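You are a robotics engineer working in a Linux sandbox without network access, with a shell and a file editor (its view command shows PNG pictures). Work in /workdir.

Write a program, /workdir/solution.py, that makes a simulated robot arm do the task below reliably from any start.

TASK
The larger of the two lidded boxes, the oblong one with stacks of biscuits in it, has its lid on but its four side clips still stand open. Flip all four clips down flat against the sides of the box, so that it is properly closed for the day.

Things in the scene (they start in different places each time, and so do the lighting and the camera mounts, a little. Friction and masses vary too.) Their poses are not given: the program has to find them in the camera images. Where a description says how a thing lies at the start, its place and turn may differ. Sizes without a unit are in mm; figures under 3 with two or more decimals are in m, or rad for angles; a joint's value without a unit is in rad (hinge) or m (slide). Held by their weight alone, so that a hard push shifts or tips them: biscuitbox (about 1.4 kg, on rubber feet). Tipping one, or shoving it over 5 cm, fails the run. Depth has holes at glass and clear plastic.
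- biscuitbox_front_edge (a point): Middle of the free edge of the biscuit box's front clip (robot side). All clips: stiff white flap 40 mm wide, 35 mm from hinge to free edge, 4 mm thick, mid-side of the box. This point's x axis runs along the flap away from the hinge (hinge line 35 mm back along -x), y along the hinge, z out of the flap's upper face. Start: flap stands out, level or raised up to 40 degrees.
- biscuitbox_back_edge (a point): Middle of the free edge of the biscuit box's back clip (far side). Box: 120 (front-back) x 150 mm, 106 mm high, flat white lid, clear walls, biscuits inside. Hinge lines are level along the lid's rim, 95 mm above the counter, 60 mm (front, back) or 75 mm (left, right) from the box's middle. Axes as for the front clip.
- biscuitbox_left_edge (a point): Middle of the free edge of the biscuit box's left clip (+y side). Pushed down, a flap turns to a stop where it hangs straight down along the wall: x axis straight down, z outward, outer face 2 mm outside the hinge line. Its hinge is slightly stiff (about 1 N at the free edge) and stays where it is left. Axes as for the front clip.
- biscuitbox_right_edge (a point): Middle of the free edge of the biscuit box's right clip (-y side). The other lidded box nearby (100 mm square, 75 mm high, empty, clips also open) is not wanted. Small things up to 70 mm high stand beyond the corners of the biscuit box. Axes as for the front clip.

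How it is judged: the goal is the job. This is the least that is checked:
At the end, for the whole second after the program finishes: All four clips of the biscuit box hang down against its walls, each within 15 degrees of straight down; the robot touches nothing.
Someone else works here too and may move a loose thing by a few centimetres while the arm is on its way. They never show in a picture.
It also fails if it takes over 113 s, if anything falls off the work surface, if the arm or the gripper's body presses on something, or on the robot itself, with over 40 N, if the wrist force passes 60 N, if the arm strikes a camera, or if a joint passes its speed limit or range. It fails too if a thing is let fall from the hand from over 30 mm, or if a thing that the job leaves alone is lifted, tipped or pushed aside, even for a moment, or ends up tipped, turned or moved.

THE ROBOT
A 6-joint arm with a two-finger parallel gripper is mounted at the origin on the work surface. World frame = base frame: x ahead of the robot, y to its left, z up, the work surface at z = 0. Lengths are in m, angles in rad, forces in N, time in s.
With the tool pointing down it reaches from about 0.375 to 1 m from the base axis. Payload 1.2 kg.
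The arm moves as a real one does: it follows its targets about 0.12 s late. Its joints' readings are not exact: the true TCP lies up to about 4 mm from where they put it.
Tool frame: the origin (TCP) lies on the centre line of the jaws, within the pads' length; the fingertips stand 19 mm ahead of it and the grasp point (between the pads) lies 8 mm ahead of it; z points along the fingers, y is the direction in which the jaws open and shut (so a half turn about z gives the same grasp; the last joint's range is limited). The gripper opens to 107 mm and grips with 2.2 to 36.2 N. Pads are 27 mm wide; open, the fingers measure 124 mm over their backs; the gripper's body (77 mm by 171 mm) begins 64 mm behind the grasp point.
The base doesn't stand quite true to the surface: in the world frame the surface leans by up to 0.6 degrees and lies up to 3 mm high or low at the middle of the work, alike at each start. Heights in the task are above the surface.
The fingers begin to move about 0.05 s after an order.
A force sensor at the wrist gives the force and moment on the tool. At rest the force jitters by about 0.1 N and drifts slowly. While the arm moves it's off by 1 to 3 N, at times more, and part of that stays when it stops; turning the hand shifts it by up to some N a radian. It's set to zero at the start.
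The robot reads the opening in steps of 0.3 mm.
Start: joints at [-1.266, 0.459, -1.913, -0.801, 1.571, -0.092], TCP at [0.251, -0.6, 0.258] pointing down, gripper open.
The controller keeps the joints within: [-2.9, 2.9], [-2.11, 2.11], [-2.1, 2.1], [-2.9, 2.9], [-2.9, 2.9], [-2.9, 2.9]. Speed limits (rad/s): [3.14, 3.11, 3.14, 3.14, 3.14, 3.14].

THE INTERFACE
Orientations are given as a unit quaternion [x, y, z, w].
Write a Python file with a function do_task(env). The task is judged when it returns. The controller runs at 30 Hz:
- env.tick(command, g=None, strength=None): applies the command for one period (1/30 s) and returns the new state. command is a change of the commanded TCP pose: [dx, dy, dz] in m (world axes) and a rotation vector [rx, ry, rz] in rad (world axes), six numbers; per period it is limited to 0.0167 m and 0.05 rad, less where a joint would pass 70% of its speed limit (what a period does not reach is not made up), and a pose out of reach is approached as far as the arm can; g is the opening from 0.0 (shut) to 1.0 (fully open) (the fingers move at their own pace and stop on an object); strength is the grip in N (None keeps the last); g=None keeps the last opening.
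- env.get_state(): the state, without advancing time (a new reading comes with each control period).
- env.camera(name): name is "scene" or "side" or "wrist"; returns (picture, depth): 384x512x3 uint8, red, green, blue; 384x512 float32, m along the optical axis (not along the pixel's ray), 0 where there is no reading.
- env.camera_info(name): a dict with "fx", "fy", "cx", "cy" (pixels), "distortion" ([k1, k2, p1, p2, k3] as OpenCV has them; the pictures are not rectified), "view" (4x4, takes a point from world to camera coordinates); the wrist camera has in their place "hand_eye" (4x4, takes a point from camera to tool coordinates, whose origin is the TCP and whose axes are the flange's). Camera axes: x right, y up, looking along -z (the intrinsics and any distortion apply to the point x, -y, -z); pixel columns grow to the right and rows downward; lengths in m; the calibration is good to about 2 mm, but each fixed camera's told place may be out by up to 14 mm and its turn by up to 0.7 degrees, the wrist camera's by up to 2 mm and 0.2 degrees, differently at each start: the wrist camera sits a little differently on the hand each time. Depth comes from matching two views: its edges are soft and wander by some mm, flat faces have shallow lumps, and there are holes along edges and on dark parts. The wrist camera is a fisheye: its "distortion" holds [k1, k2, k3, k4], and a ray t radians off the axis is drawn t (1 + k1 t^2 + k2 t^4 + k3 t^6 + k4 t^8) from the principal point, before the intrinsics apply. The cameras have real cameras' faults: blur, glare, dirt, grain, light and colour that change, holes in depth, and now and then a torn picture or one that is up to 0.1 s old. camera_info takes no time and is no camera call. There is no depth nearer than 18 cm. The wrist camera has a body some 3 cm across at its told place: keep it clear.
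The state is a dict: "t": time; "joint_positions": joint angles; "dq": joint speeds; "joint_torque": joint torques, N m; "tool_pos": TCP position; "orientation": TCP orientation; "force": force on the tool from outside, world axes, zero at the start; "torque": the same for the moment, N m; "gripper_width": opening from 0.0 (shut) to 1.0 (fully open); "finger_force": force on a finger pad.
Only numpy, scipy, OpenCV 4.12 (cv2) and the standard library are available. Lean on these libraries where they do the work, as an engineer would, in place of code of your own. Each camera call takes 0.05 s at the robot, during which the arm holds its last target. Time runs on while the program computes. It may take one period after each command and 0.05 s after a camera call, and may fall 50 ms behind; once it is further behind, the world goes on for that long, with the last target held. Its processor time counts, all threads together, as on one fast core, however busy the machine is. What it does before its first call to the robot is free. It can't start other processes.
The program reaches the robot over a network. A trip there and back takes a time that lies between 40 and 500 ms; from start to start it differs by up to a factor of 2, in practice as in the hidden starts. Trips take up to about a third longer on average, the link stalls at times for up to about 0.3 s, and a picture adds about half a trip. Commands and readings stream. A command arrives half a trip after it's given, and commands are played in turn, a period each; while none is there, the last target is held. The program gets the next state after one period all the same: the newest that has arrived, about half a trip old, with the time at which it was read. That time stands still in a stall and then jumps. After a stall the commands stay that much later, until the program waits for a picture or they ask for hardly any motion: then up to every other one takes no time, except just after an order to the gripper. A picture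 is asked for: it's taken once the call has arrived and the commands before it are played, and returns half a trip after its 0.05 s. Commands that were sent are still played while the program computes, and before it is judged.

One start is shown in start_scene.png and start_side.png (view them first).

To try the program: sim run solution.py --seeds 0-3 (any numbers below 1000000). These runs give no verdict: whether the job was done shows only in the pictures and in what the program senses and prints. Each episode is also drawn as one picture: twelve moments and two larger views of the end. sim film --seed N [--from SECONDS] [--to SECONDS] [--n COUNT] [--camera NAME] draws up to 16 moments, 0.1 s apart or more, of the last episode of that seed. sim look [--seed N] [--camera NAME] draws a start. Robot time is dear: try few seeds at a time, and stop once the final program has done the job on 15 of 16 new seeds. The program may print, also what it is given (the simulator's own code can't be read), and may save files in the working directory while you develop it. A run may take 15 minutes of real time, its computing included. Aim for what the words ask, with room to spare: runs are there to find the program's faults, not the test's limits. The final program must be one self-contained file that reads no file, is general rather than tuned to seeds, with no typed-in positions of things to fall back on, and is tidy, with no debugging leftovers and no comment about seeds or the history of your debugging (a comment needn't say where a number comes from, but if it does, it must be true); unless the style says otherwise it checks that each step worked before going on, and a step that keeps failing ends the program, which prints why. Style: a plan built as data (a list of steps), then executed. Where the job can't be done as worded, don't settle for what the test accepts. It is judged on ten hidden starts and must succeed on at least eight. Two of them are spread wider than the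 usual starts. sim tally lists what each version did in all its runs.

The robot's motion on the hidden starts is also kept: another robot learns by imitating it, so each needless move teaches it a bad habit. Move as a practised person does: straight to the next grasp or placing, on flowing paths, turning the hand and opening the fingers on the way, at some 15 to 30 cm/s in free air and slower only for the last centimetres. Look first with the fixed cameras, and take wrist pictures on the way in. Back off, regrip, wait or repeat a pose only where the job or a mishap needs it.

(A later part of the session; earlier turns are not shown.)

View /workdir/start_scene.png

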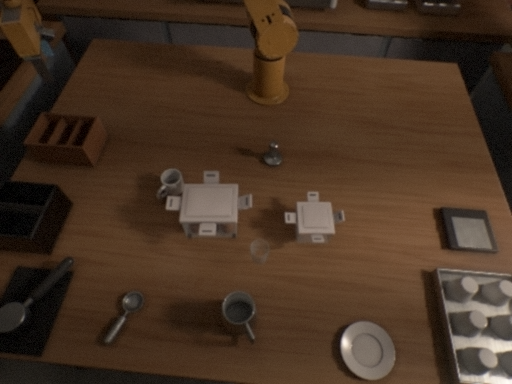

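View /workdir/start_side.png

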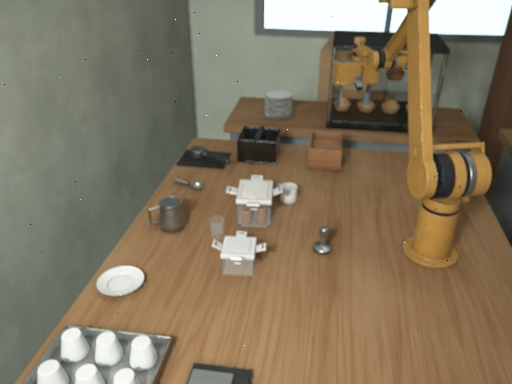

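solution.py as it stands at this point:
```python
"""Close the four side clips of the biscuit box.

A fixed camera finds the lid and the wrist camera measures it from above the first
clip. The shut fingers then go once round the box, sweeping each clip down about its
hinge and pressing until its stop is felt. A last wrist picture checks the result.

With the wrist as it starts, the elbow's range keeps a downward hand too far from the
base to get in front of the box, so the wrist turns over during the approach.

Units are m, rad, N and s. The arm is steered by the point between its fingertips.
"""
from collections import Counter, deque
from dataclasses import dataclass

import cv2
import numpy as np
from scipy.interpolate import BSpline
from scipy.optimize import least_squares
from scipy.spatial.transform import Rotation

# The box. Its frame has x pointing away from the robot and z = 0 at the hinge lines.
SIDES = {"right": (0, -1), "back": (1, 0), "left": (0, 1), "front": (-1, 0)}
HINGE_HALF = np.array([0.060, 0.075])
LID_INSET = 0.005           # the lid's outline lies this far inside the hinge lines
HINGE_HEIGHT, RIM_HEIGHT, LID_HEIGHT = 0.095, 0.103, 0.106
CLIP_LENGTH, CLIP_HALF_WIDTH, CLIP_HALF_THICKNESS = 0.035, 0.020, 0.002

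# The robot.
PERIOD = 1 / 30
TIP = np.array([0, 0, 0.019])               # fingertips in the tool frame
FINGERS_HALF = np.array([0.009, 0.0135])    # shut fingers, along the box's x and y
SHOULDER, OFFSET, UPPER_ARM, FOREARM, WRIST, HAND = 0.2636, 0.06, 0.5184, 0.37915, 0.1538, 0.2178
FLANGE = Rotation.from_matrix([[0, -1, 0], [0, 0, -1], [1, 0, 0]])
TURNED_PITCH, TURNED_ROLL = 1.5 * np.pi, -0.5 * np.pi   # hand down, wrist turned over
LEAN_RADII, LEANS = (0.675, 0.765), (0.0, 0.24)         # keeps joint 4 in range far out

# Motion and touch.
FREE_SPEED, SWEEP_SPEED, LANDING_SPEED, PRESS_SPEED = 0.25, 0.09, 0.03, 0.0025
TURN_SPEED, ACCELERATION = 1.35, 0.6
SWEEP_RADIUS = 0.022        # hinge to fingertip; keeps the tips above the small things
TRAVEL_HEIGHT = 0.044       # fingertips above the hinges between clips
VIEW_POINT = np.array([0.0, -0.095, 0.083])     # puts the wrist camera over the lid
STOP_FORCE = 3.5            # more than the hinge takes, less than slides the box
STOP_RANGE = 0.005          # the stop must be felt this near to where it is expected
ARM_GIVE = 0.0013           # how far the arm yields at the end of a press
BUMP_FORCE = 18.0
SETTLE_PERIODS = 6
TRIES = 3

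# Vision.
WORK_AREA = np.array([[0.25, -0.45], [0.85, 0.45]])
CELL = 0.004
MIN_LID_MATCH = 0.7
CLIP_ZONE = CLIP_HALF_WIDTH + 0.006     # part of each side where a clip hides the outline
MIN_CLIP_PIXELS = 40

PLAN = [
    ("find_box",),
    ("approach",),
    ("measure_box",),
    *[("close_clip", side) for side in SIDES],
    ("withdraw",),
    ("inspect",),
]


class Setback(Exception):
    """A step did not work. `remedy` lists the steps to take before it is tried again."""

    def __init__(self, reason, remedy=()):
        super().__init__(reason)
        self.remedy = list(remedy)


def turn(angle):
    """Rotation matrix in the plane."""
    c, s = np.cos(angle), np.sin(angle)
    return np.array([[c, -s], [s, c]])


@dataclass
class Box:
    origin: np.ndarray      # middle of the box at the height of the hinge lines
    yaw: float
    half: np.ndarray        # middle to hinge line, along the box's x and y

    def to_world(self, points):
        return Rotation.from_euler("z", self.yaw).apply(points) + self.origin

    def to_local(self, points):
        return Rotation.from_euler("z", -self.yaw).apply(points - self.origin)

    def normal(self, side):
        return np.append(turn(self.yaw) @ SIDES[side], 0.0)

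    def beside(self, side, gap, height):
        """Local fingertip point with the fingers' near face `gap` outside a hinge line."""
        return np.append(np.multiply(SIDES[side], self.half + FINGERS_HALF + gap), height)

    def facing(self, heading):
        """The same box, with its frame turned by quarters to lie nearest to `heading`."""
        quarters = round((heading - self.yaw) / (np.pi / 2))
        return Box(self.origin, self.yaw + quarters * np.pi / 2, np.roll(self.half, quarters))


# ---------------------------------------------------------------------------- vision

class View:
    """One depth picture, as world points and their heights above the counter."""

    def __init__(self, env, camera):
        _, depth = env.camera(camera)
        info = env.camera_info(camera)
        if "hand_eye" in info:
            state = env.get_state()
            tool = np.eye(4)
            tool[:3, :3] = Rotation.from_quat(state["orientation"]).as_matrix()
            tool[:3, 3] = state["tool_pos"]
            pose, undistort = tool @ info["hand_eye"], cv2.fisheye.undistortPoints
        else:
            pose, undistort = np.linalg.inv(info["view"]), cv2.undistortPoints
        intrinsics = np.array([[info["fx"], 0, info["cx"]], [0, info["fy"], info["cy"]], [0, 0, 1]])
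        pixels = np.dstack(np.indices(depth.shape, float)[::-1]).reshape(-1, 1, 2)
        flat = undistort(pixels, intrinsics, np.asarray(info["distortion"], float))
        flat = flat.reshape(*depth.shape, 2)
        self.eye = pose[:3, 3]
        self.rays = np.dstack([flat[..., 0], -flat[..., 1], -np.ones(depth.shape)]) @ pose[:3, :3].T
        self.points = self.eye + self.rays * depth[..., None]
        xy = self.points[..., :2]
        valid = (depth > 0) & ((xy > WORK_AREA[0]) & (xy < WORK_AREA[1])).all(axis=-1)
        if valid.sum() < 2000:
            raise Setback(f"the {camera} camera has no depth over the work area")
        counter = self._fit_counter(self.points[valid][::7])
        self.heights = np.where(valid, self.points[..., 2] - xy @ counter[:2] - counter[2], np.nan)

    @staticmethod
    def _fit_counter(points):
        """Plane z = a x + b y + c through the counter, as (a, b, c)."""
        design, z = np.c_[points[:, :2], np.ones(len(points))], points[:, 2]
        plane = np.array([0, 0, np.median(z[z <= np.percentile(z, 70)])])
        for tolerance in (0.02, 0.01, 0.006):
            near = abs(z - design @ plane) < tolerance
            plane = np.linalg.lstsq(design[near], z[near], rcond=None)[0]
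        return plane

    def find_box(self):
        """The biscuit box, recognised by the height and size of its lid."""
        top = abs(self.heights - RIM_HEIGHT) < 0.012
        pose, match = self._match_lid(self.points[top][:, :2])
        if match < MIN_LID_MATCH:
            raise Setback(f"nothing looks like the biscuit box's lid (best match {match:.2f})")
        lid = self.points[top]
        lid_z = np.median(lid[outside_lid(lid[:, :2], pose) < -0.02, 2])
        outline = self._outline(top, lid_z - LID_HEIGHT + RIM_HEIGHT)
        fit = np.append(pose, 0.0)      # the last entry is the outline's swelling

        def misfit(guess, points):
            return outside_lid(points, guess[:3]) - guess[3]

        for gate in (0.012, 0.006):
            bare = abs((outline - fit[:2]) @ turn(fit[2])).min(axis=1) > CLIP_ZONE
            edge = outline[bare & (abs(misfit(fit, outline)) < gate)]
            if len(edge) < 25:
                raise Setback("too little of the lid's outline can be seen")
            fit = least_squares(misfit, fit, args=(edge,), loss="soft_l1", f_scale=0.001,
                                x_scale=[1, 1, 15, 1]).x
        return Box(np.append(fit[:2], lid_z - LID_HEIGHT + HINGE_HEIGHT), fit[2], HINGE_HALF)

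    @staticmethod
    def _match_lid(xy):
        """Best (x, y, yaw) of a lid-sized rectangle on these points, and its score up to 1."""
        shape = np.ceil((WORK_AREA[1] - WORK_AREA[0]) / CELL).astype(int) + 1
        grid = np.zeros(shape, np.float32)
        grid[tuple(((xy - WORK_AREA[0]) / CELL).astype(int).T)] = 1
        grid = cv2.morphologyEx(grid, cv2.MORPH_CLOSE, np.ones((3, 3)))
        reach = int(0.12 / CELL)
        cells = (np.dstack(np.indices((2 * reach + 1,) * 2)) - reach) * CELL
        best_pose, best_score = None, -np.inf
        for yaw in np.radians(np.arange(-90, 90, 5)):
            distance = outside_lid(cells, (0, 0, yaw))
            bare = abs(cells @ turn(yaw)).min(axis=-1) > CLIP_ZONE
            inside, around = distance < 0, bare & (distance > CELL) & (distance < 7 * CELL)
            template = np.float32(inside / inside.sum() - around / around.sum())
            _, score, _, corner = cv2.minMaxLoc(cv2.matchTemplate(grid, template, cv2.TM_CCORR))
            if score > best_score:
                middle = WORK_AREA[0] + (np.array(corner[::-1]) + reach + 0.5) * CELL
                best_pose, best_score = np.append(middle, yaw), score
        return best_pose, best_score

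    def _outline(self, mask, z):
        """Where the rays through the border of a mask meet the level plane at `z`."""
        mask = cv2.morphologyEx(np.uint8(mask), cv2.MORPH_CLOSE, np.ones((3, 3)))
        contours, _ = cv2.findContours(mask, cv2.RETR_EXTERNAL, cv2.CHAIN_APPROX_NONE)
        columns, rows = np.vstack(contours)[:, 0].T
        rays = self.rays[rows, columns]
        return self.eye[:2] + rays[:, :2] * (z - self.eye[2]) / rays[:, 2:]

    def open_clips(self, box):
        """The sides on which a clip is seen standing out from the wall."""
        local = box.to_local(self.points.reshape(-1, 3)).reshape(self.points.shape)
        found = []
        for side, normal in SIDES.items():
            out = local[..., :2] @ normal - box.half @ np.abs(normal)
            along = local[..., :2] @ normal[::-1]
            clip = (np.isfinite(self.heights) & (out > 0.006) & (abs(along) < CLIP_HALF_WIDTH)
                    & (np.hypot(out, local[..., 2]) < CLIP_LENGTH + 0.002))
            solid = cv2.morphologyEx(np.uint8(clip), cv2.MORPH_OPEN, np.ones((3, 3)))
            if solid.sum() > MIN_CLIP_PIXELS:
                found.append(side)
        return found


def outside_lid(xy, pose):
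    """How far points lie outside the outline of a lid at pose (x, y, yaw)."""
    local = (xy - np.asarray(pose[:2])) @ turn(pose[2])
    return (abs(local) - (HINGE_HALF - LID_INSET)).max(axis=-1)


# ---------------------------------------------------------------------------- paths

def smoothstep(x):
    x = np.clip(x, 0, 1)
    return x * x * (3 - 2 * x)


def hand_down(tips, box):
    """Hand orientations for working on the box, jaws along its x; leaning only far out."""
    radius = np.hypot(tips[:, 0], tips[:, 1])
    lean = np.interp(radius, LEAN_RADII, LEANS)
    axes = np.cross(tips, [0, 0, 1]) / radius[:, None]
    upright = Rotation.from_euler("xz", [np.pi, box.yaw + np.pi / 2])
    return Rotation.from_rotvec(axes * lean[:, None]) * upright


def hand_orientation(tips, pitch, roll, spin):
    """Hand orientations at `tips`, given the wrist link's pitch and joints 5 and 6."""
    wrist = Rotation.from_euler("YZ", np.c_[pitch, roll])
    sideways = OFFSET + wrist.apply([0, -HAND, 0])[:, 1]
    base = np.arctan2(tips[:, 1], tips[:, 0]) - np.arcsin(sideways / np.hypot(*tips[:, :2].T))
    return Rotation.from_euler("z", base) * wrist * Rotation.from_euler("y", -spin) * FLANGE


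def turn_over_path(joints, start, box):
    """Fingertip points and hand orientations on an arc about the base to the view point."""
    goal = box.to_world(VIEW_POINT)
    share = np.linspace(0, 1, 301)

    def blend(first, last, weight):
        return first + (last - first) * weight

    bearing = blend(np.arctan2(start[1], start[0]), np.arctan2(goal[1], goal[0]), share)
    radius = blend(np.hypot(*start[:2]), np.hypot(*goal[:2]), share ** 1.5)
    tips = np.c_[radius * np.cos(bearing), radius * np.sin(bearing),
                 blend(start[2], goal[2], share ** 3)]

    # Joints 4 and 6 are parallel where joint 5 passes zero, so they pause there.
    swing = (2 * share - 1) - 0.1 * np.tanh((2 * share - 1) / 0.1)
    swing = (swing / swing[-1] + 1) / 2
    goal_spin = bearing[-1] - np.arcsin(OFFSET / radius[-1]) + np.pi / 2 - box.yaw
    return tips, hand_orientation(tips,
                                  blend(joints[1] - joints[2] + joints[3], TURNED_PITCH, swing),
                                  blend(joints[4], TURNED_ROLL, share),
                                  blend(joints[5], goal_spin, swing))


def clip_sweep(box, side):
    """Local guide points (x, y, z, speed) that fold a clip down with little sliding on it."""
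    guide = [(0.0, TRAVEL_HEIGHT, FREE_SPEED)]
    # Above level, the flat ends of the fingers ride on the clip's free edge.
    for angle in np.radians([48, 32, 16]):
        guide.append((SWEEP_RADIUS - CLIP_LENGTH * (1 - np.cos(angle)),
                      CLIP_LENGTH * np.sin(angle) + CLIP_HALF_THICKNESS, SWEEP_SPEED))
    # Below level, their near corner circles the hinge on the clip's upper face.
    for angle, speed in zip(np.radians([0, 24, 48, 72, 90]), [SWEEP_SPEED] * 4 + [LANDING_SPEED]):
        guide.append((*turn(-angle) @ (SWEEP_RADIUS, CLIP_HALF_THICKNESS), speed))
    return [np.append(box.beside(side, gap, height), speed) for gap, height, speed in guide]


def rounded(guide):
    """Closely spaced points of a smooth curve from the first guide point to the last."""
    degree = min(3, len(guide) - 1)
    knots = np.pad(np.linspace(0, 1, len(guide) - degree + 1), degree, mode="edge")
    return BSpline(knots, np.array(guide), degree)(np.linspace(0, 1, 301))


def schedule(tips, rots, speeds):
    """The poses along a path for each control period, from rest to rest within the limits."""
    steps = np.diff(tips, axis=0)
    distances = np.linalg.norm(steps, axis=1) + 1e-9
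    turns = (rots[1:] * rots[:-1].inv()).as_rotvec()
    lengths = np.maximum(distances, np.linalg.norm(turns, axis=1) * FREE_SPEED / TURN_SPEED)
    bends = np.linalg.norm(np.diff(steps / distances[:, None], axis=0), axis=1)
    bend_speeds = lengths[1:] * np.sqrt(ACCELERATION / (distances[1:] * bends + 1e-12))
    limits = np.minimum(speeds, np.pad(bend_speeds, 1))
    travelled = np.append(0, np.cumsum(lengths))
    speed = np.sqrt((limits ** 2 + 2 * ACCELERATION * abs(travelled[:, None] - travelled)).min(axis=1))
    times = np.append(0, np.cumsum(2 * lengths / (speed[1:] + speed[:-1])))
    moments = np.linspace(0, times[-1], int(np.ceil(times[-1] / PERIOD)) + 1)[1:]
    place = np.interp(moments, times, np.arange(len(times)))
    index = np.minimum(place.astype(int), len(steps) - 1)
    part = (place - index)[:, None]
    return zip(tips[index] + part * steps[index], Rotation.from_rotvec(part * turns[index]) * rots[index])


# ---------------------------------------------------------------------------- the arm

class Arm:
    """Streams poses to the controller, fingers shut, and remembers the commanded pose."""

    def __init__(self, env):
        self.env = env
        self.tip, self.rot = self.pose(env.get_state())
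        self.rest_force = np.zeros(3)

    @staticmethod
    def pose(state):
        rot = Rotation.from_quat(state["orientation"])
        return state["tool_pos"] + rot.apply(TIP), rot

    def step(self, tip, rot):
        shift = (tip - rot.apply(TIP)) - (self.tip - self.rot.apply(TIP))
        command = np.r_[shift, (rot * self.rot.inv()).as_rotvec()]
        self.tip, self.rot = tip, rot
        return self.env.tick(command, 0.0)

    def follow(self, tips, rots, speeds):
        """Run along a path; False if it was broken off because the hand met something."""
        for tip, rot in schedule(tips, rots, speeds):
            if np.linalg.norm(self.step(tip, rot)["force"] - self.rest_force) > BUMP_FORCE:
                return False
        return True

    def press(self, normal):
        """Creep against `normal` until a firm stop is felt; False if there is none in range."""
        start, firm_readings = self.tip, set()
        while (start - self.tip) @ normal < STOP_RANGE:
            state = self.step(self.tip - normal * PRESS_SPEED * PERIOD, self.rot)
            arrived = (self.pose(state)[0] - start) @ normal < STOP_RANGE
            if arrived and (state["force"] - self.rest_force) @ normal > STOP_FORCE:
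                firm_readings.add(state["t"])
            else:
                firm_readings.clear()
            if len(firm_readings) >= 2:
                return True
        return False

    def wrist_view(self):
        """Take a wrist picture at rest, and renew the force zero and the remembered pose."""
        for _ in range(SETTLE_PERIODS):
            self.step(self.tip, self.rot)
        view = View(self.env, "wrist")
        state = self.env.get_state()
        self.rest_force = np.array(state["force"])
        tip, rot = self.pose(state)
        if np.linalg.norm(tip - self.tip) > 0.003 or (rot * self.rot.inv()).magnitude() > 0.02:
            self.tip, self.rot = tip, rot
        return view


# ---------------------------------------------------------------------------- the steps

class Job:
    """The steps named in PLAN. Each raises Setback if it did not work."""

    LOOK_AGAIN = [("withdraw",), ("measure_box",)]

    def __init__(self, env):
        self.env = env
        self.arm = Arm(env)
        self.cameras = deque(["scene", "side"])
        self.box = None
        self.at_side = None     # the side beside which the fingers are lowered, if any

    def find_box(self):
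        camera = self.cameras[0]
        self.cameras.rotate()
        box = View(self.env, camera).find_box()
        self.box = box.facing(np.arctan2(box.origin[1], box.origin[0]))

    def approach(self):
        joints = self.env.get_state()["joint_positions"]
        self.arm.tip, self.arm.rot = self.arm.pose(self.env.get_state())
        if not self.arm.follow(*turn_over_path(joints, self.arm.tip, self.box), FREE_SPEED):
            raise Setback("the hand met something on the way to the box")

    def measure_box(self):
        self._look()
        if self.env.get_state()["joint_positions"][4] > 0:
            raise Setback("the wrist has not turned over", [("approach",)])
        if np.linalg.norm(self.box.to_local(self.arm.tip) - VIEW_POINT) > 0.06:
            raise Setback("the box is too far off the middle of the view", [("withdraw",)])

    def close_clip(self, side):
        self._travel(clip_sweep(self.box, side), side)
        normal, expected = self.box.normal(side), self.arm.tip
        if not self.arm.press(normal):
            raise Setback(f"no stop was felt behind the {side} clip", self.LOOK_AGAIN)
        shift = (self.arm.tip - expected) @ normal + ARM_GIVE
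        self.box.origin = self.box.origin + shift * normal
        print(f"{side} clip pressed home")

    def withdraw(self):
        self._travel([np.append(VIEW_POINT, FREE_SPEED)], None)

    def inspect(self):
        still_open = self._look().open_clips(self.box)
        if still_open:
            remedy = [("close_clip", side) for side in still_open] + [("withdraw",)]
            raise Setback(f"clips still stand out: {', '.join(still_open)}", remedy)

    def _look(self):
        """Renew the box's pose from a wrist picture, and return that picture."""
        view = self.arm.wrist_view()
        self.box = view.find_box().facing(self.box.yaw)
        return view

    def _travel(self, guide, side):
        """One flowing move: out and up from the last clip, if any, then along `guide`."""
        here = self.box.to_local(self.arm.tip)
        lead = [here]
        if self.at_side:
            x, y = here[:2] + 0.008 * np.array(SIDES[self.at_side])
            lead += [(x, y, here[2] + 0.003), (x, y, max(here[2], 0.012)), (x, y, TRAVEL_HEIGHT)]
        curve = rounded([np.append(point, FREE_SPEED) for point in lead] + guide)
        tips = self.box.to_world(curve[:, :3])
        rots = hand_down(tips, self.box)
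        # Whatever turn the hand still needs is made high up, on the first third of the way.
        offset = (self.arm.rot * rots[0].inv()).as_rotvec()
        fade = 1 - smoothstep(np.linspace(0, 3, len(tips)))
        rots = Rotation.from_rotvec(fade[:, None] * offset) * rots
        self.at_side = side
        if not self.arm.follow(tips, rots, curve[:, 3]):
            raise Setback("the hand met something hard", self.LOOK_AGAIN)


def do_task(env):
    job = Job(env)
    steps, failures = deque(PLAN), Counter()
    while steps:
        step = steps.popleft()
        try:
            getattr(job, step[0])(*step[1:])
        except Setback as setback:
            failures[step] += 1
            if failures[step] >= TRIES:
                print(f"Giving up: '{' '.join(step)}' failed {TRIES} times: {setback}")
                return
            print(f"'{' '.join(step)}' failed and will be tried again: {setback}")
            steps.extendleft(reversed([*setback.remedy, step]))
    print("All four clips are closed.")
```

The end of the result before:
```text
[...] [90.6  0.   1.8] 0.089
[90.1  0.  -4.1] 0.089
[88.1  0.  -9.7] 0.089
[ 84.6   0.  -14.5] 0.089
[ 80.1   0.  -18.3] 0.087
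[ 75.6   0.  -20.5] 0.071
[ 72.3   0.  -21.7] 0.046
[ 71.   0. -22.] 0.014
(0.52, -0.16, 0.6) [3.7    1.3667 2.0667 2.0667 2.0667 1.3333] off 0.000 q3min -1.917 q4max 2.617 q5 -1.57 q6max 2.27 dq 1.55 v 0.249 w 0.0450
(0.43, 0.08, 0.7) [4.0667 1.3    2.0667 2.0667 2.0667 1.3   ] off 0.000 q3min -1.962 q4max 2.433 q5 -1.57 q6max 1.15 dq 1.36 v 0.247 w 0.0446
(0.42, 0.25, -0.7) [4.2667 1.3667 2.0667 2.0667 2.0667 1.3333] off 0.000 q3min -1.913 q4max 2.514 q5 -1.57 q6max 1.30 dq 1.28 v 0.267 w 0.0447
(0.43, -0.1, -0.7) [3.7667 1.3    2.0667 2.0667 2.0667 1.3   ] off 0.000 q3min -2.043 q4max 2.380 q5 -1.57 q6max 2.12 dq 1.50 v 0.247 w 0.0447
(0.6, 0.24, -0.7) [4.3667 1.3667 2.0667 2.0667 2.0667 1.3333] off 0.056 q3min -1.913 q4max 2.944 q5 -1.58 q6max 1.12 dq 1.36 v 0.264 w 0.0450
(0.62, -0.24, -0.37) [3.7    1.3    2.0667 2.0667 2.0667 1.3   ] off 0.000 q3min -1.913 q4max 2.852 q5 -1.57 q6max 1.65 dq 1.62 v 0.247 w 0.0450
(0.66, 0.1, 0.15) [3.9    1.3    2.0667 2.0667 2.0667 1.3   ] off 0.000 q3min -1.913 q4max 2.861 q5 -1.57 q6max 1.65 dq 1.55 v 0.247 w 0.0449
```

```bash
cd /workdir; python3 - <<'E'
s=open('solution.py').read()
s=s.replace('''def hand_down(tips, box):
    """Hand orientations for working on the box, jaws along its x; leaning only far out."""
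    radius = np.hypot(tips[:, 0], tips[:, 1])
    lean = np.interp(radius, LEAN_RADII, LEANS)
    axes = np.cross(tips, [0, 0, 1]) / radius[:, None]
    upright = Rotation.from_euler("xz", [np.pi, box.yaw + np.pi / 2])
    return Rotation.from_rotvec(axes * lean[:, None]) * upright
''','''def lean(tips):
    """How far the fingers must point outward to keep joint 4 in range; zero unless far out."""
    stretch = np.hypot(tips[:, 0], tips[:, 1]) + 0.3 * tips[:, 2]
    return np.interp(stretch, (0.71, 0.81), (0.0, 0.27))


def hand_down(tips, box):
    """Hand orientations for working on the box: fingers down, jaws along the box's x."""
    axes = np.cross(tips, [0, 0, 1]) / np.hypot(tips[:, :1], tips[:, 1:2])
    upright = Rotation.from_euler("xz", [np.pi, box.yaw + np.pi / 2])
    return Rotation.from_rotvec(axes * lean(tips)[:, None]) * upright
''')
s=s.replace('''LEAN_RADII, LEANS = (0.675, 0.765), (0.0, 0.24)         # keeps joint 4 in range far out
''','')
s=s.replace('''    return tips, hand_orientation(tips,
                                  blend(joints[1] - joints[2] + joints[3], TURNED_PITCH, swing),
''','''    goal_pitch = TURNED_PITCH - lean(tips)[-1]
    return tips, hand_orientation(tips,
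                                  blend(joints[1] - joints[2] + joints[3], goal_pitch, swing),
''')
s=s.replace("MIN_LID_MATCH = 0.7","MIN_LID_MATCH = 0.8")
open('solution.py','w').write(s)
E
python3 off.py | grep off
cat > tail.py <<'E'

# ---- development logging
import pickle, time
_task=do_task
_fb=View.find_box
def _fb2(self):
    b=_fb(self); top=abs(self.heights-RIM_HEIGHT)<.012
    print('  box',(b.origin*1e3).round(1),'yaw %.1f'%np.degrees(b.yaw),'r %.3f'%np.hypot(*b.origin[:2])); return b
View.find_box=_fb2
_pr=Arm.press
def _pr2(self,n):
    s0=self.tip; i=len(self.env.log); ok=_pr(self,n); self.env.marks.append((i,len(self.env.log),s0,n,self.rest_force,self.tip)); return ok
Arm.press=_pr2
class Spy:
    def __init__(s,e): s.e=e; s.log=[]; s.marks=[]; s.pics=[]
    def __getattr__(s,k): return getattr(s.e,k)
    def tick(s,*a): st=s.e.tick(*a); s.log.append(st); return st
    def camera(s,n):
        r=s.e.camera(n); s.pics.append(dict(name=n,rgb=r[0],depth=r[1],info=s.e.camera_info(n),state=s.e.get_state())); return r
def report(e):
    for i,j,s0,n,f0,s1 in e.marks:
        L=e.log[i-10:j+22]; g=np.array([(Arm.pose(s)[0]-s0)@n for s in L])*1e3; f=np.array([(s['force']-f0)@n for s in L])
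        near=g<5; k=np.argmax(near&(f>3.5)); sw=np.array([np.linalg.norm(s['force']-f0) for s in e.log[i-25:i+6]])
        print('  press %.2fs cmd %.1f felt at %.1f deepest %.1f peak %.1f sweep peak %.1f'%((j-i)/30,(s1-s0)@n*1e3,g[k],g[k:].min(),f.max(),sw.max()))
    q=np.array([s['joint_positions'] for s in e.log]); print('  q3min %.2f q4max %.2f q6max %.2f'%(q[:,2].min(),q[:,3].max(),q[:,5].max()))
    pickle.dump((e.pics,e.log,e.marks),open('data/run_%d.pkl'%(time.time()*1e3),'wb'))
def do_task(env):
    e=Spy(env); _task(e); report(e)
E
cat solution.py tail.py > dev.py; sim run dev.py --seeds 0-3
```

```text
(0.52, 0.16, 0) [3.9333 1.3    2.0667 2.0667 2.0667 1.3   ] off 0.000 q3min -1.913 q4max 2.617 q5 -1.57 q6max 1.95 dq 1.45 v 0.253 w 0.0449
(0.52, -0.16, 0.6) [3.7    1.3667 2.0667 2.0667 2.0667 1.3333] off 0.000 q3min -1.917 q4max 2.617 q5 -1.57 q6max 2.27 dq 1.55 v 0.249 w 0.0450
(0.43, 0.08, 0.7) [4.0667 1.3    2.0667 2.0667 2.0667 1.3   ] off 0.000 q3min -1.962 q4max 2.433 q5 -1.57 q6max 1.15 dq 1.36 v 0.247 w 0.0446
(0.42, 0.25, -0.7) [4.2667 1.3667 2.0667 2.0667 2.0667 1.3333] off 0.000 q3min -1.913 q4max 2.514 q5 -1.57 q6max 1.30 dq 1.28 v 0.267 w 0.0447
(0.43, -0.1, -0.7) [3.7667 1.3    2.0667 2.0667 2.0667 1.3   ] off 0.000 q3min -2.043 q4max 2.380 q5 -1.57 q6max 2.12 dq 1.50 v 0.247 w 0.0447
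(0.6, 0.24, -0.7) [4.3667 1.3667 2.0667 2.0667 2.0667 1.3333] off 0.009 q3min -1.913 q4max 2.793 q5 -1.58 q6max 1.12 dq 1.32 v 0.267 w 0.0447
(0.62, -0.24, -0.37) [3.7    1.3    2.0667 2.0667 2.0667 1.3   ] off 0.004 q3min -1.913 q4max 2.799 q5 -1.57 q6max 1.65 dq 1.60 v 0.247 w 0.0447
(0.66, 0.1, 0.15) [3.9    1.3    2.0667 2.0667 2.0667 1.3   ] off 0.004 q3min -1.913 q4max 2.799 q5 -1.58 q6max 1.65 dq 1.53 v 0.247 w 0.0447
seed 0: ran (21.19 s, 0.21 s of it while the program computed)
  peaks (forces smoothed over 0.04 s; joint_speed as a share of its limit): {'wrist_N': 6.76, 'joint_speed': 0.43}
  printed:
      box [455.8 247.7 116.8] yaw 2.1 r 0.519
      box [452.7 249.1  96.2] yaw 2.8 r 0.517
    right clip pressed home
    back clip pressed home
    left clip pressed home
    front clip pressed home
      box [453.7 250.   96.1] yaw 3.1 r 0.518
    All four clips are closed.
      press 1.00s cmd -2.5 felt at -0.3 deepest -2.2 peak 4.6 sweep peak 2.4
      press 1.20s cmd -3.0 felt at -0.5 deepest -1.8 peak 6.3 sweep peak 2.3
      press 0.73s cmd -1.8 felt at 0.1 deepest -0.6 peak 6.8 sweep peak 3.3
      press 0.73s cmd -1.8 felt at 0.9 deepest -1.6 peak 6.4 sweep peak 2.5
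      q3min -1.92 q4max 2.54 q6max 2.10
seed 1: ran (20.27 s, 0.23 s of it while the program computed)
  peaks (forces smoothed over 0.04 s; joint_speed as a share of its limit): {'wrist_N': 8.35, 'joint_speed': 0.48}
  printed:
      box [ 556.  -131.    92.6] yaw 10.9 r 0.571
      box [ 542.1 -131.9   97. ] yaw 10.2 r 0.558
    right clip pressed home
    back clip pressed home
    left clip pressed home
    front clip pressed home
      box [ 541.2 -132.9   95.8] yaw 10.2 r 0.557
    All four clips are closed.
      press 0.70s cmd -1.7 felt at 0.1 deepest -0.3 peak 6.3 sweep peak 3.1
      press 0.80s cmd -2.0 felt at 0.5 deepest -0.5 peak 8.7 sweep peak 3.2
      press 1.03s cmd -2.6 felt at -0.7 deepest -1.8 peak 6.0 sweep peak 2.5
      press 0.73s cmd -1.8 felt at 0.2 deepest -0.7 peak 7.1 sweep peak 1.7
      q3min -1.91 q4max 2.69 q6max 1.23
seed 2: ran (20.01 s, 0.23 s of it while the program computed)
  peaks (forces smoothed over 0.04 s; joint_speed as a share of its limit): {'wrist_N': 7.03, 'joint_speed': 0.43}
  printed:
      box [499.  184.5  89.9] yaw -29.9 r 0.532
      box [500.3 175.1  95.5] yaw -30.2 r 0.530
    right clip pressed home
    back clip pressed home
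    left clip pressed home
    front clip pressed home
      box [500.7 175.3  95.5] yaw -30.1 r 0.530
    All four clips are closed.
      press 1.03s cmd -2.6 felt at -0.4 deepest -0.9 peak 7.1 sweep peak 3.5
      press 1.10s cmd -2.8 felt at -1.6 deepest -2.5 peak 5.8 sweep peak 3.0
      press 0.87s cmd -2.2 felt at -0.7 deepest -1.1 peak 6.6 sweep peak 2.5
      press 0.47s cmd -1.2 felt at 1.6 deepest 0.8 peak 6.4 sweep peak 2.5
      q3min -1.91 q4max 2.64 q6max 0.89
seed 3: ran (19.63 s, 0.24 s of it while the program computed)
  peaks (forces smoothed over 0.04 s; joint_speed as a share of its limit): {'wrist_N': 9.68, 'joint_speed': 0.48}
  printed:
      box [ 512.2 -194.7   91.7] yaw -13.8 r 0.548
      box [ 504.5 -197.4   96.3] yaw -14.3 r 0.542
    right clip pressed home
    back clip pressed home
    left clip pressed home
    front clip pressed home
      box [ 504.2 -198.6   95.5] yaw -14.1 r 0.542
    All four clips are closed.
      press 0.50s cmd -1.3 felt at 1.1 deepest 0.9 peak 9.4 sweep peak 3.4
      press 0.93s cmd -2.3 felt at -0.4 deepest -0.6 peak 8.8 sweep peak 7.9
      press 1.33s cmd -3.3 felt at -1.8 deepest -2.6 peak 5.7 sweep peak 3.0
      press 0.60s cmd -1.5 felt at 0.4 deepest -0.5 peak 6.5 sweep peak 2.6
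      q3min -1.91 q4max 2.62 q6max 1.54
seed 0 drawn, picture: /workdir/pics/film_11_0.png
seed 1 drawn, picture: /workdir/pics/film_11_1.png
seed 2 drawn, picture: /workdir/pics/film_11_2.png
seed 3 drawn, picture: /workdir/pics/film_11_3.png
4 run
```

View /workdir/pics/film_11_0.png

```bash
cd /workdir; sim film --seed 3 --from 0.8 --to 9.8 --n 16 --camera side; python3 - <<'E'
import pickle,glob,numpy as np,solution as S
for f in sorted(glob.glob('data/run_*')):
    pics,log,marks=pickle.load(open(f,'rb'))
    if abs(marks[0][2][1]+.285)>.015: continue
    for i,j,s0,n,f0,s1 in marks[:2]:
        print(f)
        for s in log[i-22:j+22]:
            p=S.Arm.pose(s)[0]-s0
            print('%.2f g %.1f z %.1f fn %.1f'%(s['t'],p@n*1e3,p[2]*1e3,(s['force']-f0)@n),(s['force']-f0).round(1))
E
```

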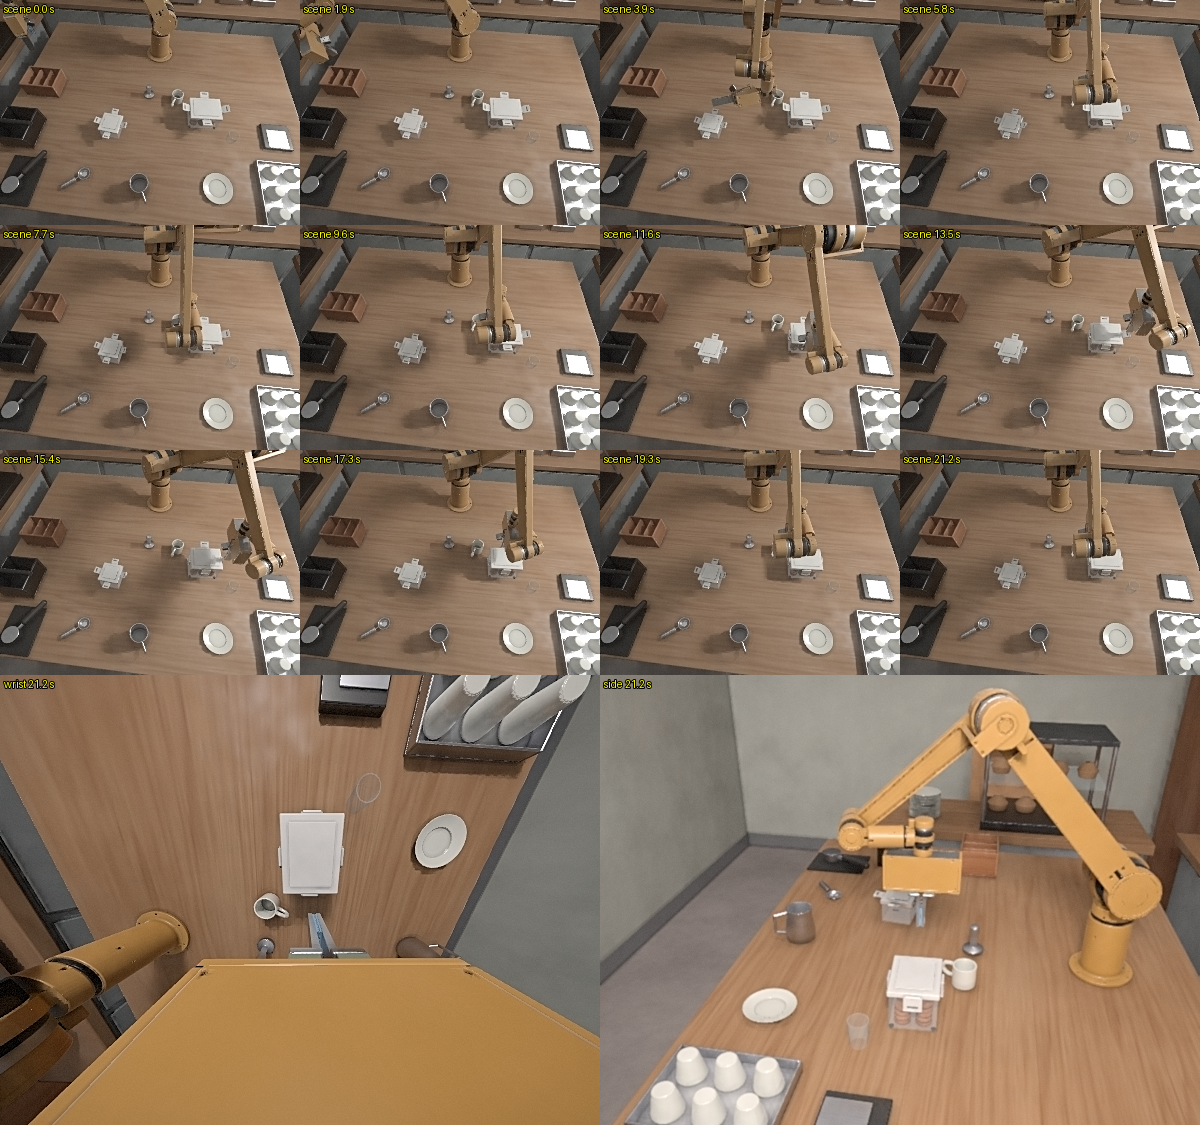

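```text
picture: /workdir/pics/part_1_3.png
data/run_1799222364554.pkl
5.67 g 0.1 z 98.9 fn 0.0 [ 0.1 -0.1  0.8]
5.72 g 0.0 z 96.3 fn -0.7 [-0.   0.7  1.5]
5.75 g -0.1 z 93.7 fn -0.4 [0.6 0.3 1.1]
5.78 g -0.1 z 90.5 fn 0.5 [ 0.2 -0.6  0.5]
5.82 g -0.2 z 86.6 fn 0.0 [ 0.6 -0.2  0.2]
5.84 g -0.1 z 83.2 fn 0.5 [-0.7 -0.3  0.6]
5.88 g 0.1 z 78.2 fn -1.2 [-0.7  1.4  0.3]
5.91 g 0.6 z 72.9 fn -0.2 [-1.5  0.6  0. ]
5.93 g 1.1 z 68.9 fn -1.2 [-0.   1.2  0.4]
5.97 g 2.1 z 64.0 fn -1.0 [-0.  1.  0.]
6.00 g 3.4 z 59.6 fn -0.1 [-1.1  0.3 -0.8]
6.03 g 5.1 z 55.7 fn 0.2 [-0.5 -0.1 -0.1]
6.07 g 7.1 z 52.1 fn 0.6 [ 0.2 -0.7  0.2]
6.11 g 9.6 z 48.2 fn 0.2 [ 0.3 -0.3  0.6]
6.14 g 11.5 z 45.4 fn 0.9 [-0.2 -0.9  0. ]
6.15 g 12.0 z 44.7 fn 0.7 [-0.3 -0.6 -0.2]
6.17 g 13.4 z 42.8 fn 1.0 [-0.3 -1.   0.1]
6.21 g 15.1 z 40.3 fn 0.8 [-0.4 -0.7  0.6]
6.25 g 16.8 z 37.2 fn -0.6 [-0.5  0.8  1.5]
6.28 g 17.9 z 34.7 fn 0.1 [-0.6  0.1  1.7]
6.33 g 19.3 z 30.7 fn 1.1 [-1.6 -0.7  0.8]
6.37 g 19.8 z 27.8 fn 0.2 [-1.3  0.1  1.1]
6.39 g 20.1 z 25.7 fn 0.5 [-0.8 -0.3  0.8]
6.42 g 20.1 z 22.7 fn 1.3 [-0.3 -1.3  1.3]
6.46 g 20.1 z 19.7 fn 2.6 [-0.6 -2.5  2. ]
6.49 g 19.6 z 16.8 fn 2.7 [-0.9 -2.5  1.6]
6.53 g 18.7 z 13.9 fn 3.1 [-1.6 -2.8  0.8]
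6.58 g 16.7 z 9.8 fn 3.3 [-0.8 -3.2  0.8]
6.61 g 14.8 z 7.4 fn 3.2 [-0.  -3.3  0.6]
6.62 g 13.7 z 6.3 fn 2.6 [-0.2 -2.6  0. ]
6.66 g 11.3 z 4.4 fn 2.2 [-0.3 -2.3 -1.4]
6.69 g 8.9 z 2.9 fn 2.1 [-0.1 -2.2 -1.7]
6.74 g 5.3 z 1.3 fn 2.0 [ 0.3 -2.1 -1.6]
6.78 g 3.2 z 0.7 fn 1.3 [ 0.5 -1.5 -1.4]
6.80 g 1.9 z 0.4 fn 1.7 [ 0.2 -1.8 -1.3]
6.83 g 1.1 z 0.2 fn 7.6 [-0.5 -7.7  4. ]
6.87 g 1.1 z 0.3 fn 8.6 [-1.8 -8.4  3.6]
6.90 g 1.1 z 0.3 fn 8.2 [-2.6 -7.8  2.5]
6.93 g 1.1 z 0.3 fn 8.5 [-2.2 -8.2  3.4]
6.95 g 1.1 z 0.3 fn 8.5 [-2.4 -8.1  3.3]
6.98 g 1.1 z 0.3 fn 8.4 [-2.3 -8.1  3.3]
7.02 g 1.1 z 0.3 fn 8.6 [-2.3 -8.3  3.5]
7.03 g 1.1 z 0.3 fn 8.7 [-2.4 -8.4  3.3]
7.06 g 1.1 z 0.3 fn 8.6 [-2.2 -8.4  3.5]
7.09 g 1.1 z 0.3 fn 8.7 [-2.1 -8.5  3.5]
7.17 g 1.1 z 0.3 fn 8.9 [-2.2 -8.6  3.4]
7.20 g 1.1 z 0.3 fn 9.0 [-2.1 -8.7  3.5]
7.23 g 1.1 z 0.3 fn 9.2 [-2.1 -9.   3.5]
7.25 g 1.1 z 0.3 fn 9.3 [-2.  -9.   3.5]
7.27 g 1.1 z 0.3 fn 9.4 [-2.1 -9.1  3.5]
7.30 g 1.0 z 0.3 fn 8.1 [-1.8 -7.9  3.1]
7.32 g 1.0 z 0.3 fn 8.2 [-1.9 -8.   3.2]
7.38 g 0.9 z 0.3 fn 7.6 [-2.  -7.3  2.3]
7.45 g 1.0 z 0.5 fn 2.8 [-0.6 -2.8 -3.6]
7.48 g 1.0 z 1.5 fn -0.4 [ 0.5  0.3 -0.8]
7.52 g 1.5 z 3.4 fn -0.4 [ 0.7  0.2 -1.4]
7.55 g 2.4 z 6.1 fn 0.2 [ 0.4 -0.3 -1.3]
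7.58 g 3.4 z 9.6 fn 0.3 [ 0.1 -0.3 -0.5]
7.62 g 4.3 z 13.2 fn 0.1 [-0.1 -0.1  0.2]
data/run_1799222364554.pkl
8.22 g -41.5 z 65.8 fn -0.8 [-0.8 -0.   0.5]
8.26 g -36.8 z 66.1 fn -1.9 [-1.7  0.9  0.5]
8.31 g -29.7 z 66.2 fn -0.3 [-0.3  0.1  1. ]
8.34 g -25.1 z 65.9 fn 0.3 [ 0.1 -0.8  0.9]
8.38 g -19.4 z 65.4 fn -0.2 [-0.4 -0.6  2. ]
8.42 g -15.2 z 64.7 fn 0.2 [ 0.1 -0.5  0.1]
8.45 g -11.3 z 63.9 fn 0.6 [0.6 0.  0.5]
8.48 g -7.7 z 62.8 fn 0.8 [0.8 0.1 0.6]
8.52 g -4.4 z 61.6 fn 1.6 [1.7 0.1 0.7]
8.53 g -2.9 z 61.0 fn 0.6 [ 0.6 -0.1  0.1]
8.57 g -0.1 z 59.5 fn 1.1 [1.2 0.6 0. ]
8.59 g 1.7 z 58.2 fn 0.5 [0.7 0.5 0.7]
8.62 g 3.9 z 56.4 fn 0.2 [0.4 0.5 0.5]
8.66 g 5.9 z 54.3 fn -0.1 [0.1 0.9 0.4]
8.71 g 8.8 z 50.8 fn 0.3 [ 0.4  0.3 -0.1]
8.74 g 10.7 z 48.2 fn -0.1 [-0.   0.3 -0.1]
8.78 g 12.4 z 45.5 fn -0.2 [-0.2  0.3  0.1]
8.81 g 14.0 z 42.7 fn 0.1 [-0.  -0.5  0.6]
8.83 g 15.0 z 40.7 fn -0.5 [-0.5  0.4  1.4]
8.87 g 16.4 z 38.1 fn 2.8 [ 2.8 -0.3  3. ]
8.90 g 17.7 z 35.4 fn 4.0 [ 4.  -0.4  2.4]
8.92 g 18.3 z 34.1 fn 4.2 [ 4.3 -0.3  2.7]
8.95 g 19.3 z 31.2 fn 5.4 [ 5.5 -0.2  2.8]
8.98 g 20.0 z 28.3 fn 7.5 [ 7.4 -1.2  2.4]
9.02 g 20.4 z 25.3 fn 4.9 [ 4.9 -0.5  1.5]
9.05 g 20.1 z 22.5 fn 2.5 [2.7 0.2 1.4]
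9.10 g 19.1 z 18.0 fn 3.7 [ 3.6 -0.9  1.5]
9.13 g 18.3 z 14.9 fn 3.2 [ 2.9 -1.5  0.3]
9.18 g 16.3 z 10.6 fn 3.7 [ 3.4 -1.7  0.7]
9.22 g 14.4 z 8.0 fn 3.1 [ 2.9 -1.1  0.7]
9.23 g 13.4 z 6.7 fn 3.2 [ 3.  -1.3 -0.4]
9.27 g 11.1 z 4.5 fn 2.3 [ 1.9 -1.5 -0.4]
9.31 g 8.0 z 2.3 fn 2.0 [ 1.4 -2.5  0.1]
9.34 g 5.7 z 1.1 fn 1.7 [ 1.3 -1.7 -0.5]
9.38 g 3.8 z 0.5 fn 1.3 [ 1.1 -1.  -1.4]
9.38 g 3.4 z 0.4 fn 1.5 [ 1.3 -1.1 -1.8]
9.41 g 2.3 z 0.2 fn 1.6 [ 1.4 -1.  -1.4]
9.44 g 1.2 z 0.2 fn 1.4 [ 1.3 -0.6 -1.4]
9.46 g 0.8 z 0.3 fn 1.5 [ 1.4 -0.7 -1.3]
9.49 g 0.3 z 0.4 fn 1.7 [ 1.6 -0.6 -1.1]
9.53 g 0.1 z 0.5 fn 1.8 [ 1.7 -0.7 -1. ]
9.61 g -0.1 z 0.5 fn 1.7 [ 1.5 -0.8  0. ]
9.65 g -0.3 z 0.4 fn 1.6 [ 1.5 -0.8  0.6]
9.68 g -0.4 z 0.4 fn 1.9 [ 1.8 -0.8  1.4]
9.71 g -0.4 z 0.4 fn 2.3 [ 2.2 -0.8  1.7]
9.74 g -0.4 z 0.4 fn 2.5 [ 2.4 -0.7  1.6]
9.78 g -0.4 z 0.4 fn 2.8 [ 2.7 -0.8  1.9]
9.82 g -0.4 z 0.4 fn 3.4 [ 3.3 -0.9  2. ]
9.85 g -0.4 z 0.4 fn 3.7 [ 3.6 -1.   2.1]
9.88 g -0.4 z 0.4 fn 4.2 [ 4.  -1.1  2.4]
9.92 g -0.4 z 0.4 fn 4.6 [ 4.5 -1.2  2.5]
9.95 g -0.4 z 0.4 fn 5.2 [ 5.  -1.3  2.7]
9.98 g -0.5 z 0.4 fn 5.7 [ 5.5 -1.5  2.7]
10.02 g -0.5 z 0.4 fn 6.1 [ 5.9 -1.3  2.8]
10.05 g -0.5 z 0.4 fn 6.3 [ 6.1 -1.4  2.7]
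10.08 g -0.5 z 0.5 fn 6.6 [ 6.4 -1.5  2.7]
10.12 g -0.5 z 0.5 fn 6.8 [ 6.6 -1.6  2.7]
10.15 g -0.5 z 0.5 fn 7.2 [ 7.  -1.7  2.7]
10.17 g -0.5 z 0.5 fn 7.4 [ 7.2 -1.7  2.8]
10.18 g -0.5 z 0.5 fn 7.4 [ 7.2 -1.7  2.8]
10.22 g -0.5 z 0.5 fn 7.7 [ 7.5 -1.9  2.8]
10.27 g -0.5 z 0.5 fn 8.1 [ 7.9 -2.1  2.8]
10.30 g -0.5 z 0.5 fn 8.4 [ 8.1 -2.2  2.8]
10.32 g -0.5 z 0.5 fn 8.4 [ 8.2 -2.1  2.7]
10.36 g -0.5 z 0.5 fn 8.8 [ 8.5 -2.3  2.7]
10.39 g -0.6 z 0.5 fn 7.1 [ 6.9 -1.7  2. ]
10.43 g -0.6 z 0.5 fn 6.8 [ 6.5 -1.9  1.2]
10.46 g -0.6 z 0.6 fn 2.5 [ 2.4 -0.7 -3.1]
10.49 g -0.5 z 1.2 fn 1.1 [ 1.  -0.2 -1.8]
10.53 g -0.4 z 2.4 fn -0.6 [-0.6  0.1 -0.2]
10.56 g 0.3 z 4.0 fn -0.3 [-0.2  0.5 -0.2]
10.58 g 1.2 z 5.5 fn 0.3 [ 0.3  0.  -0.6]
```

View /workdir/pics/part_1_3.png

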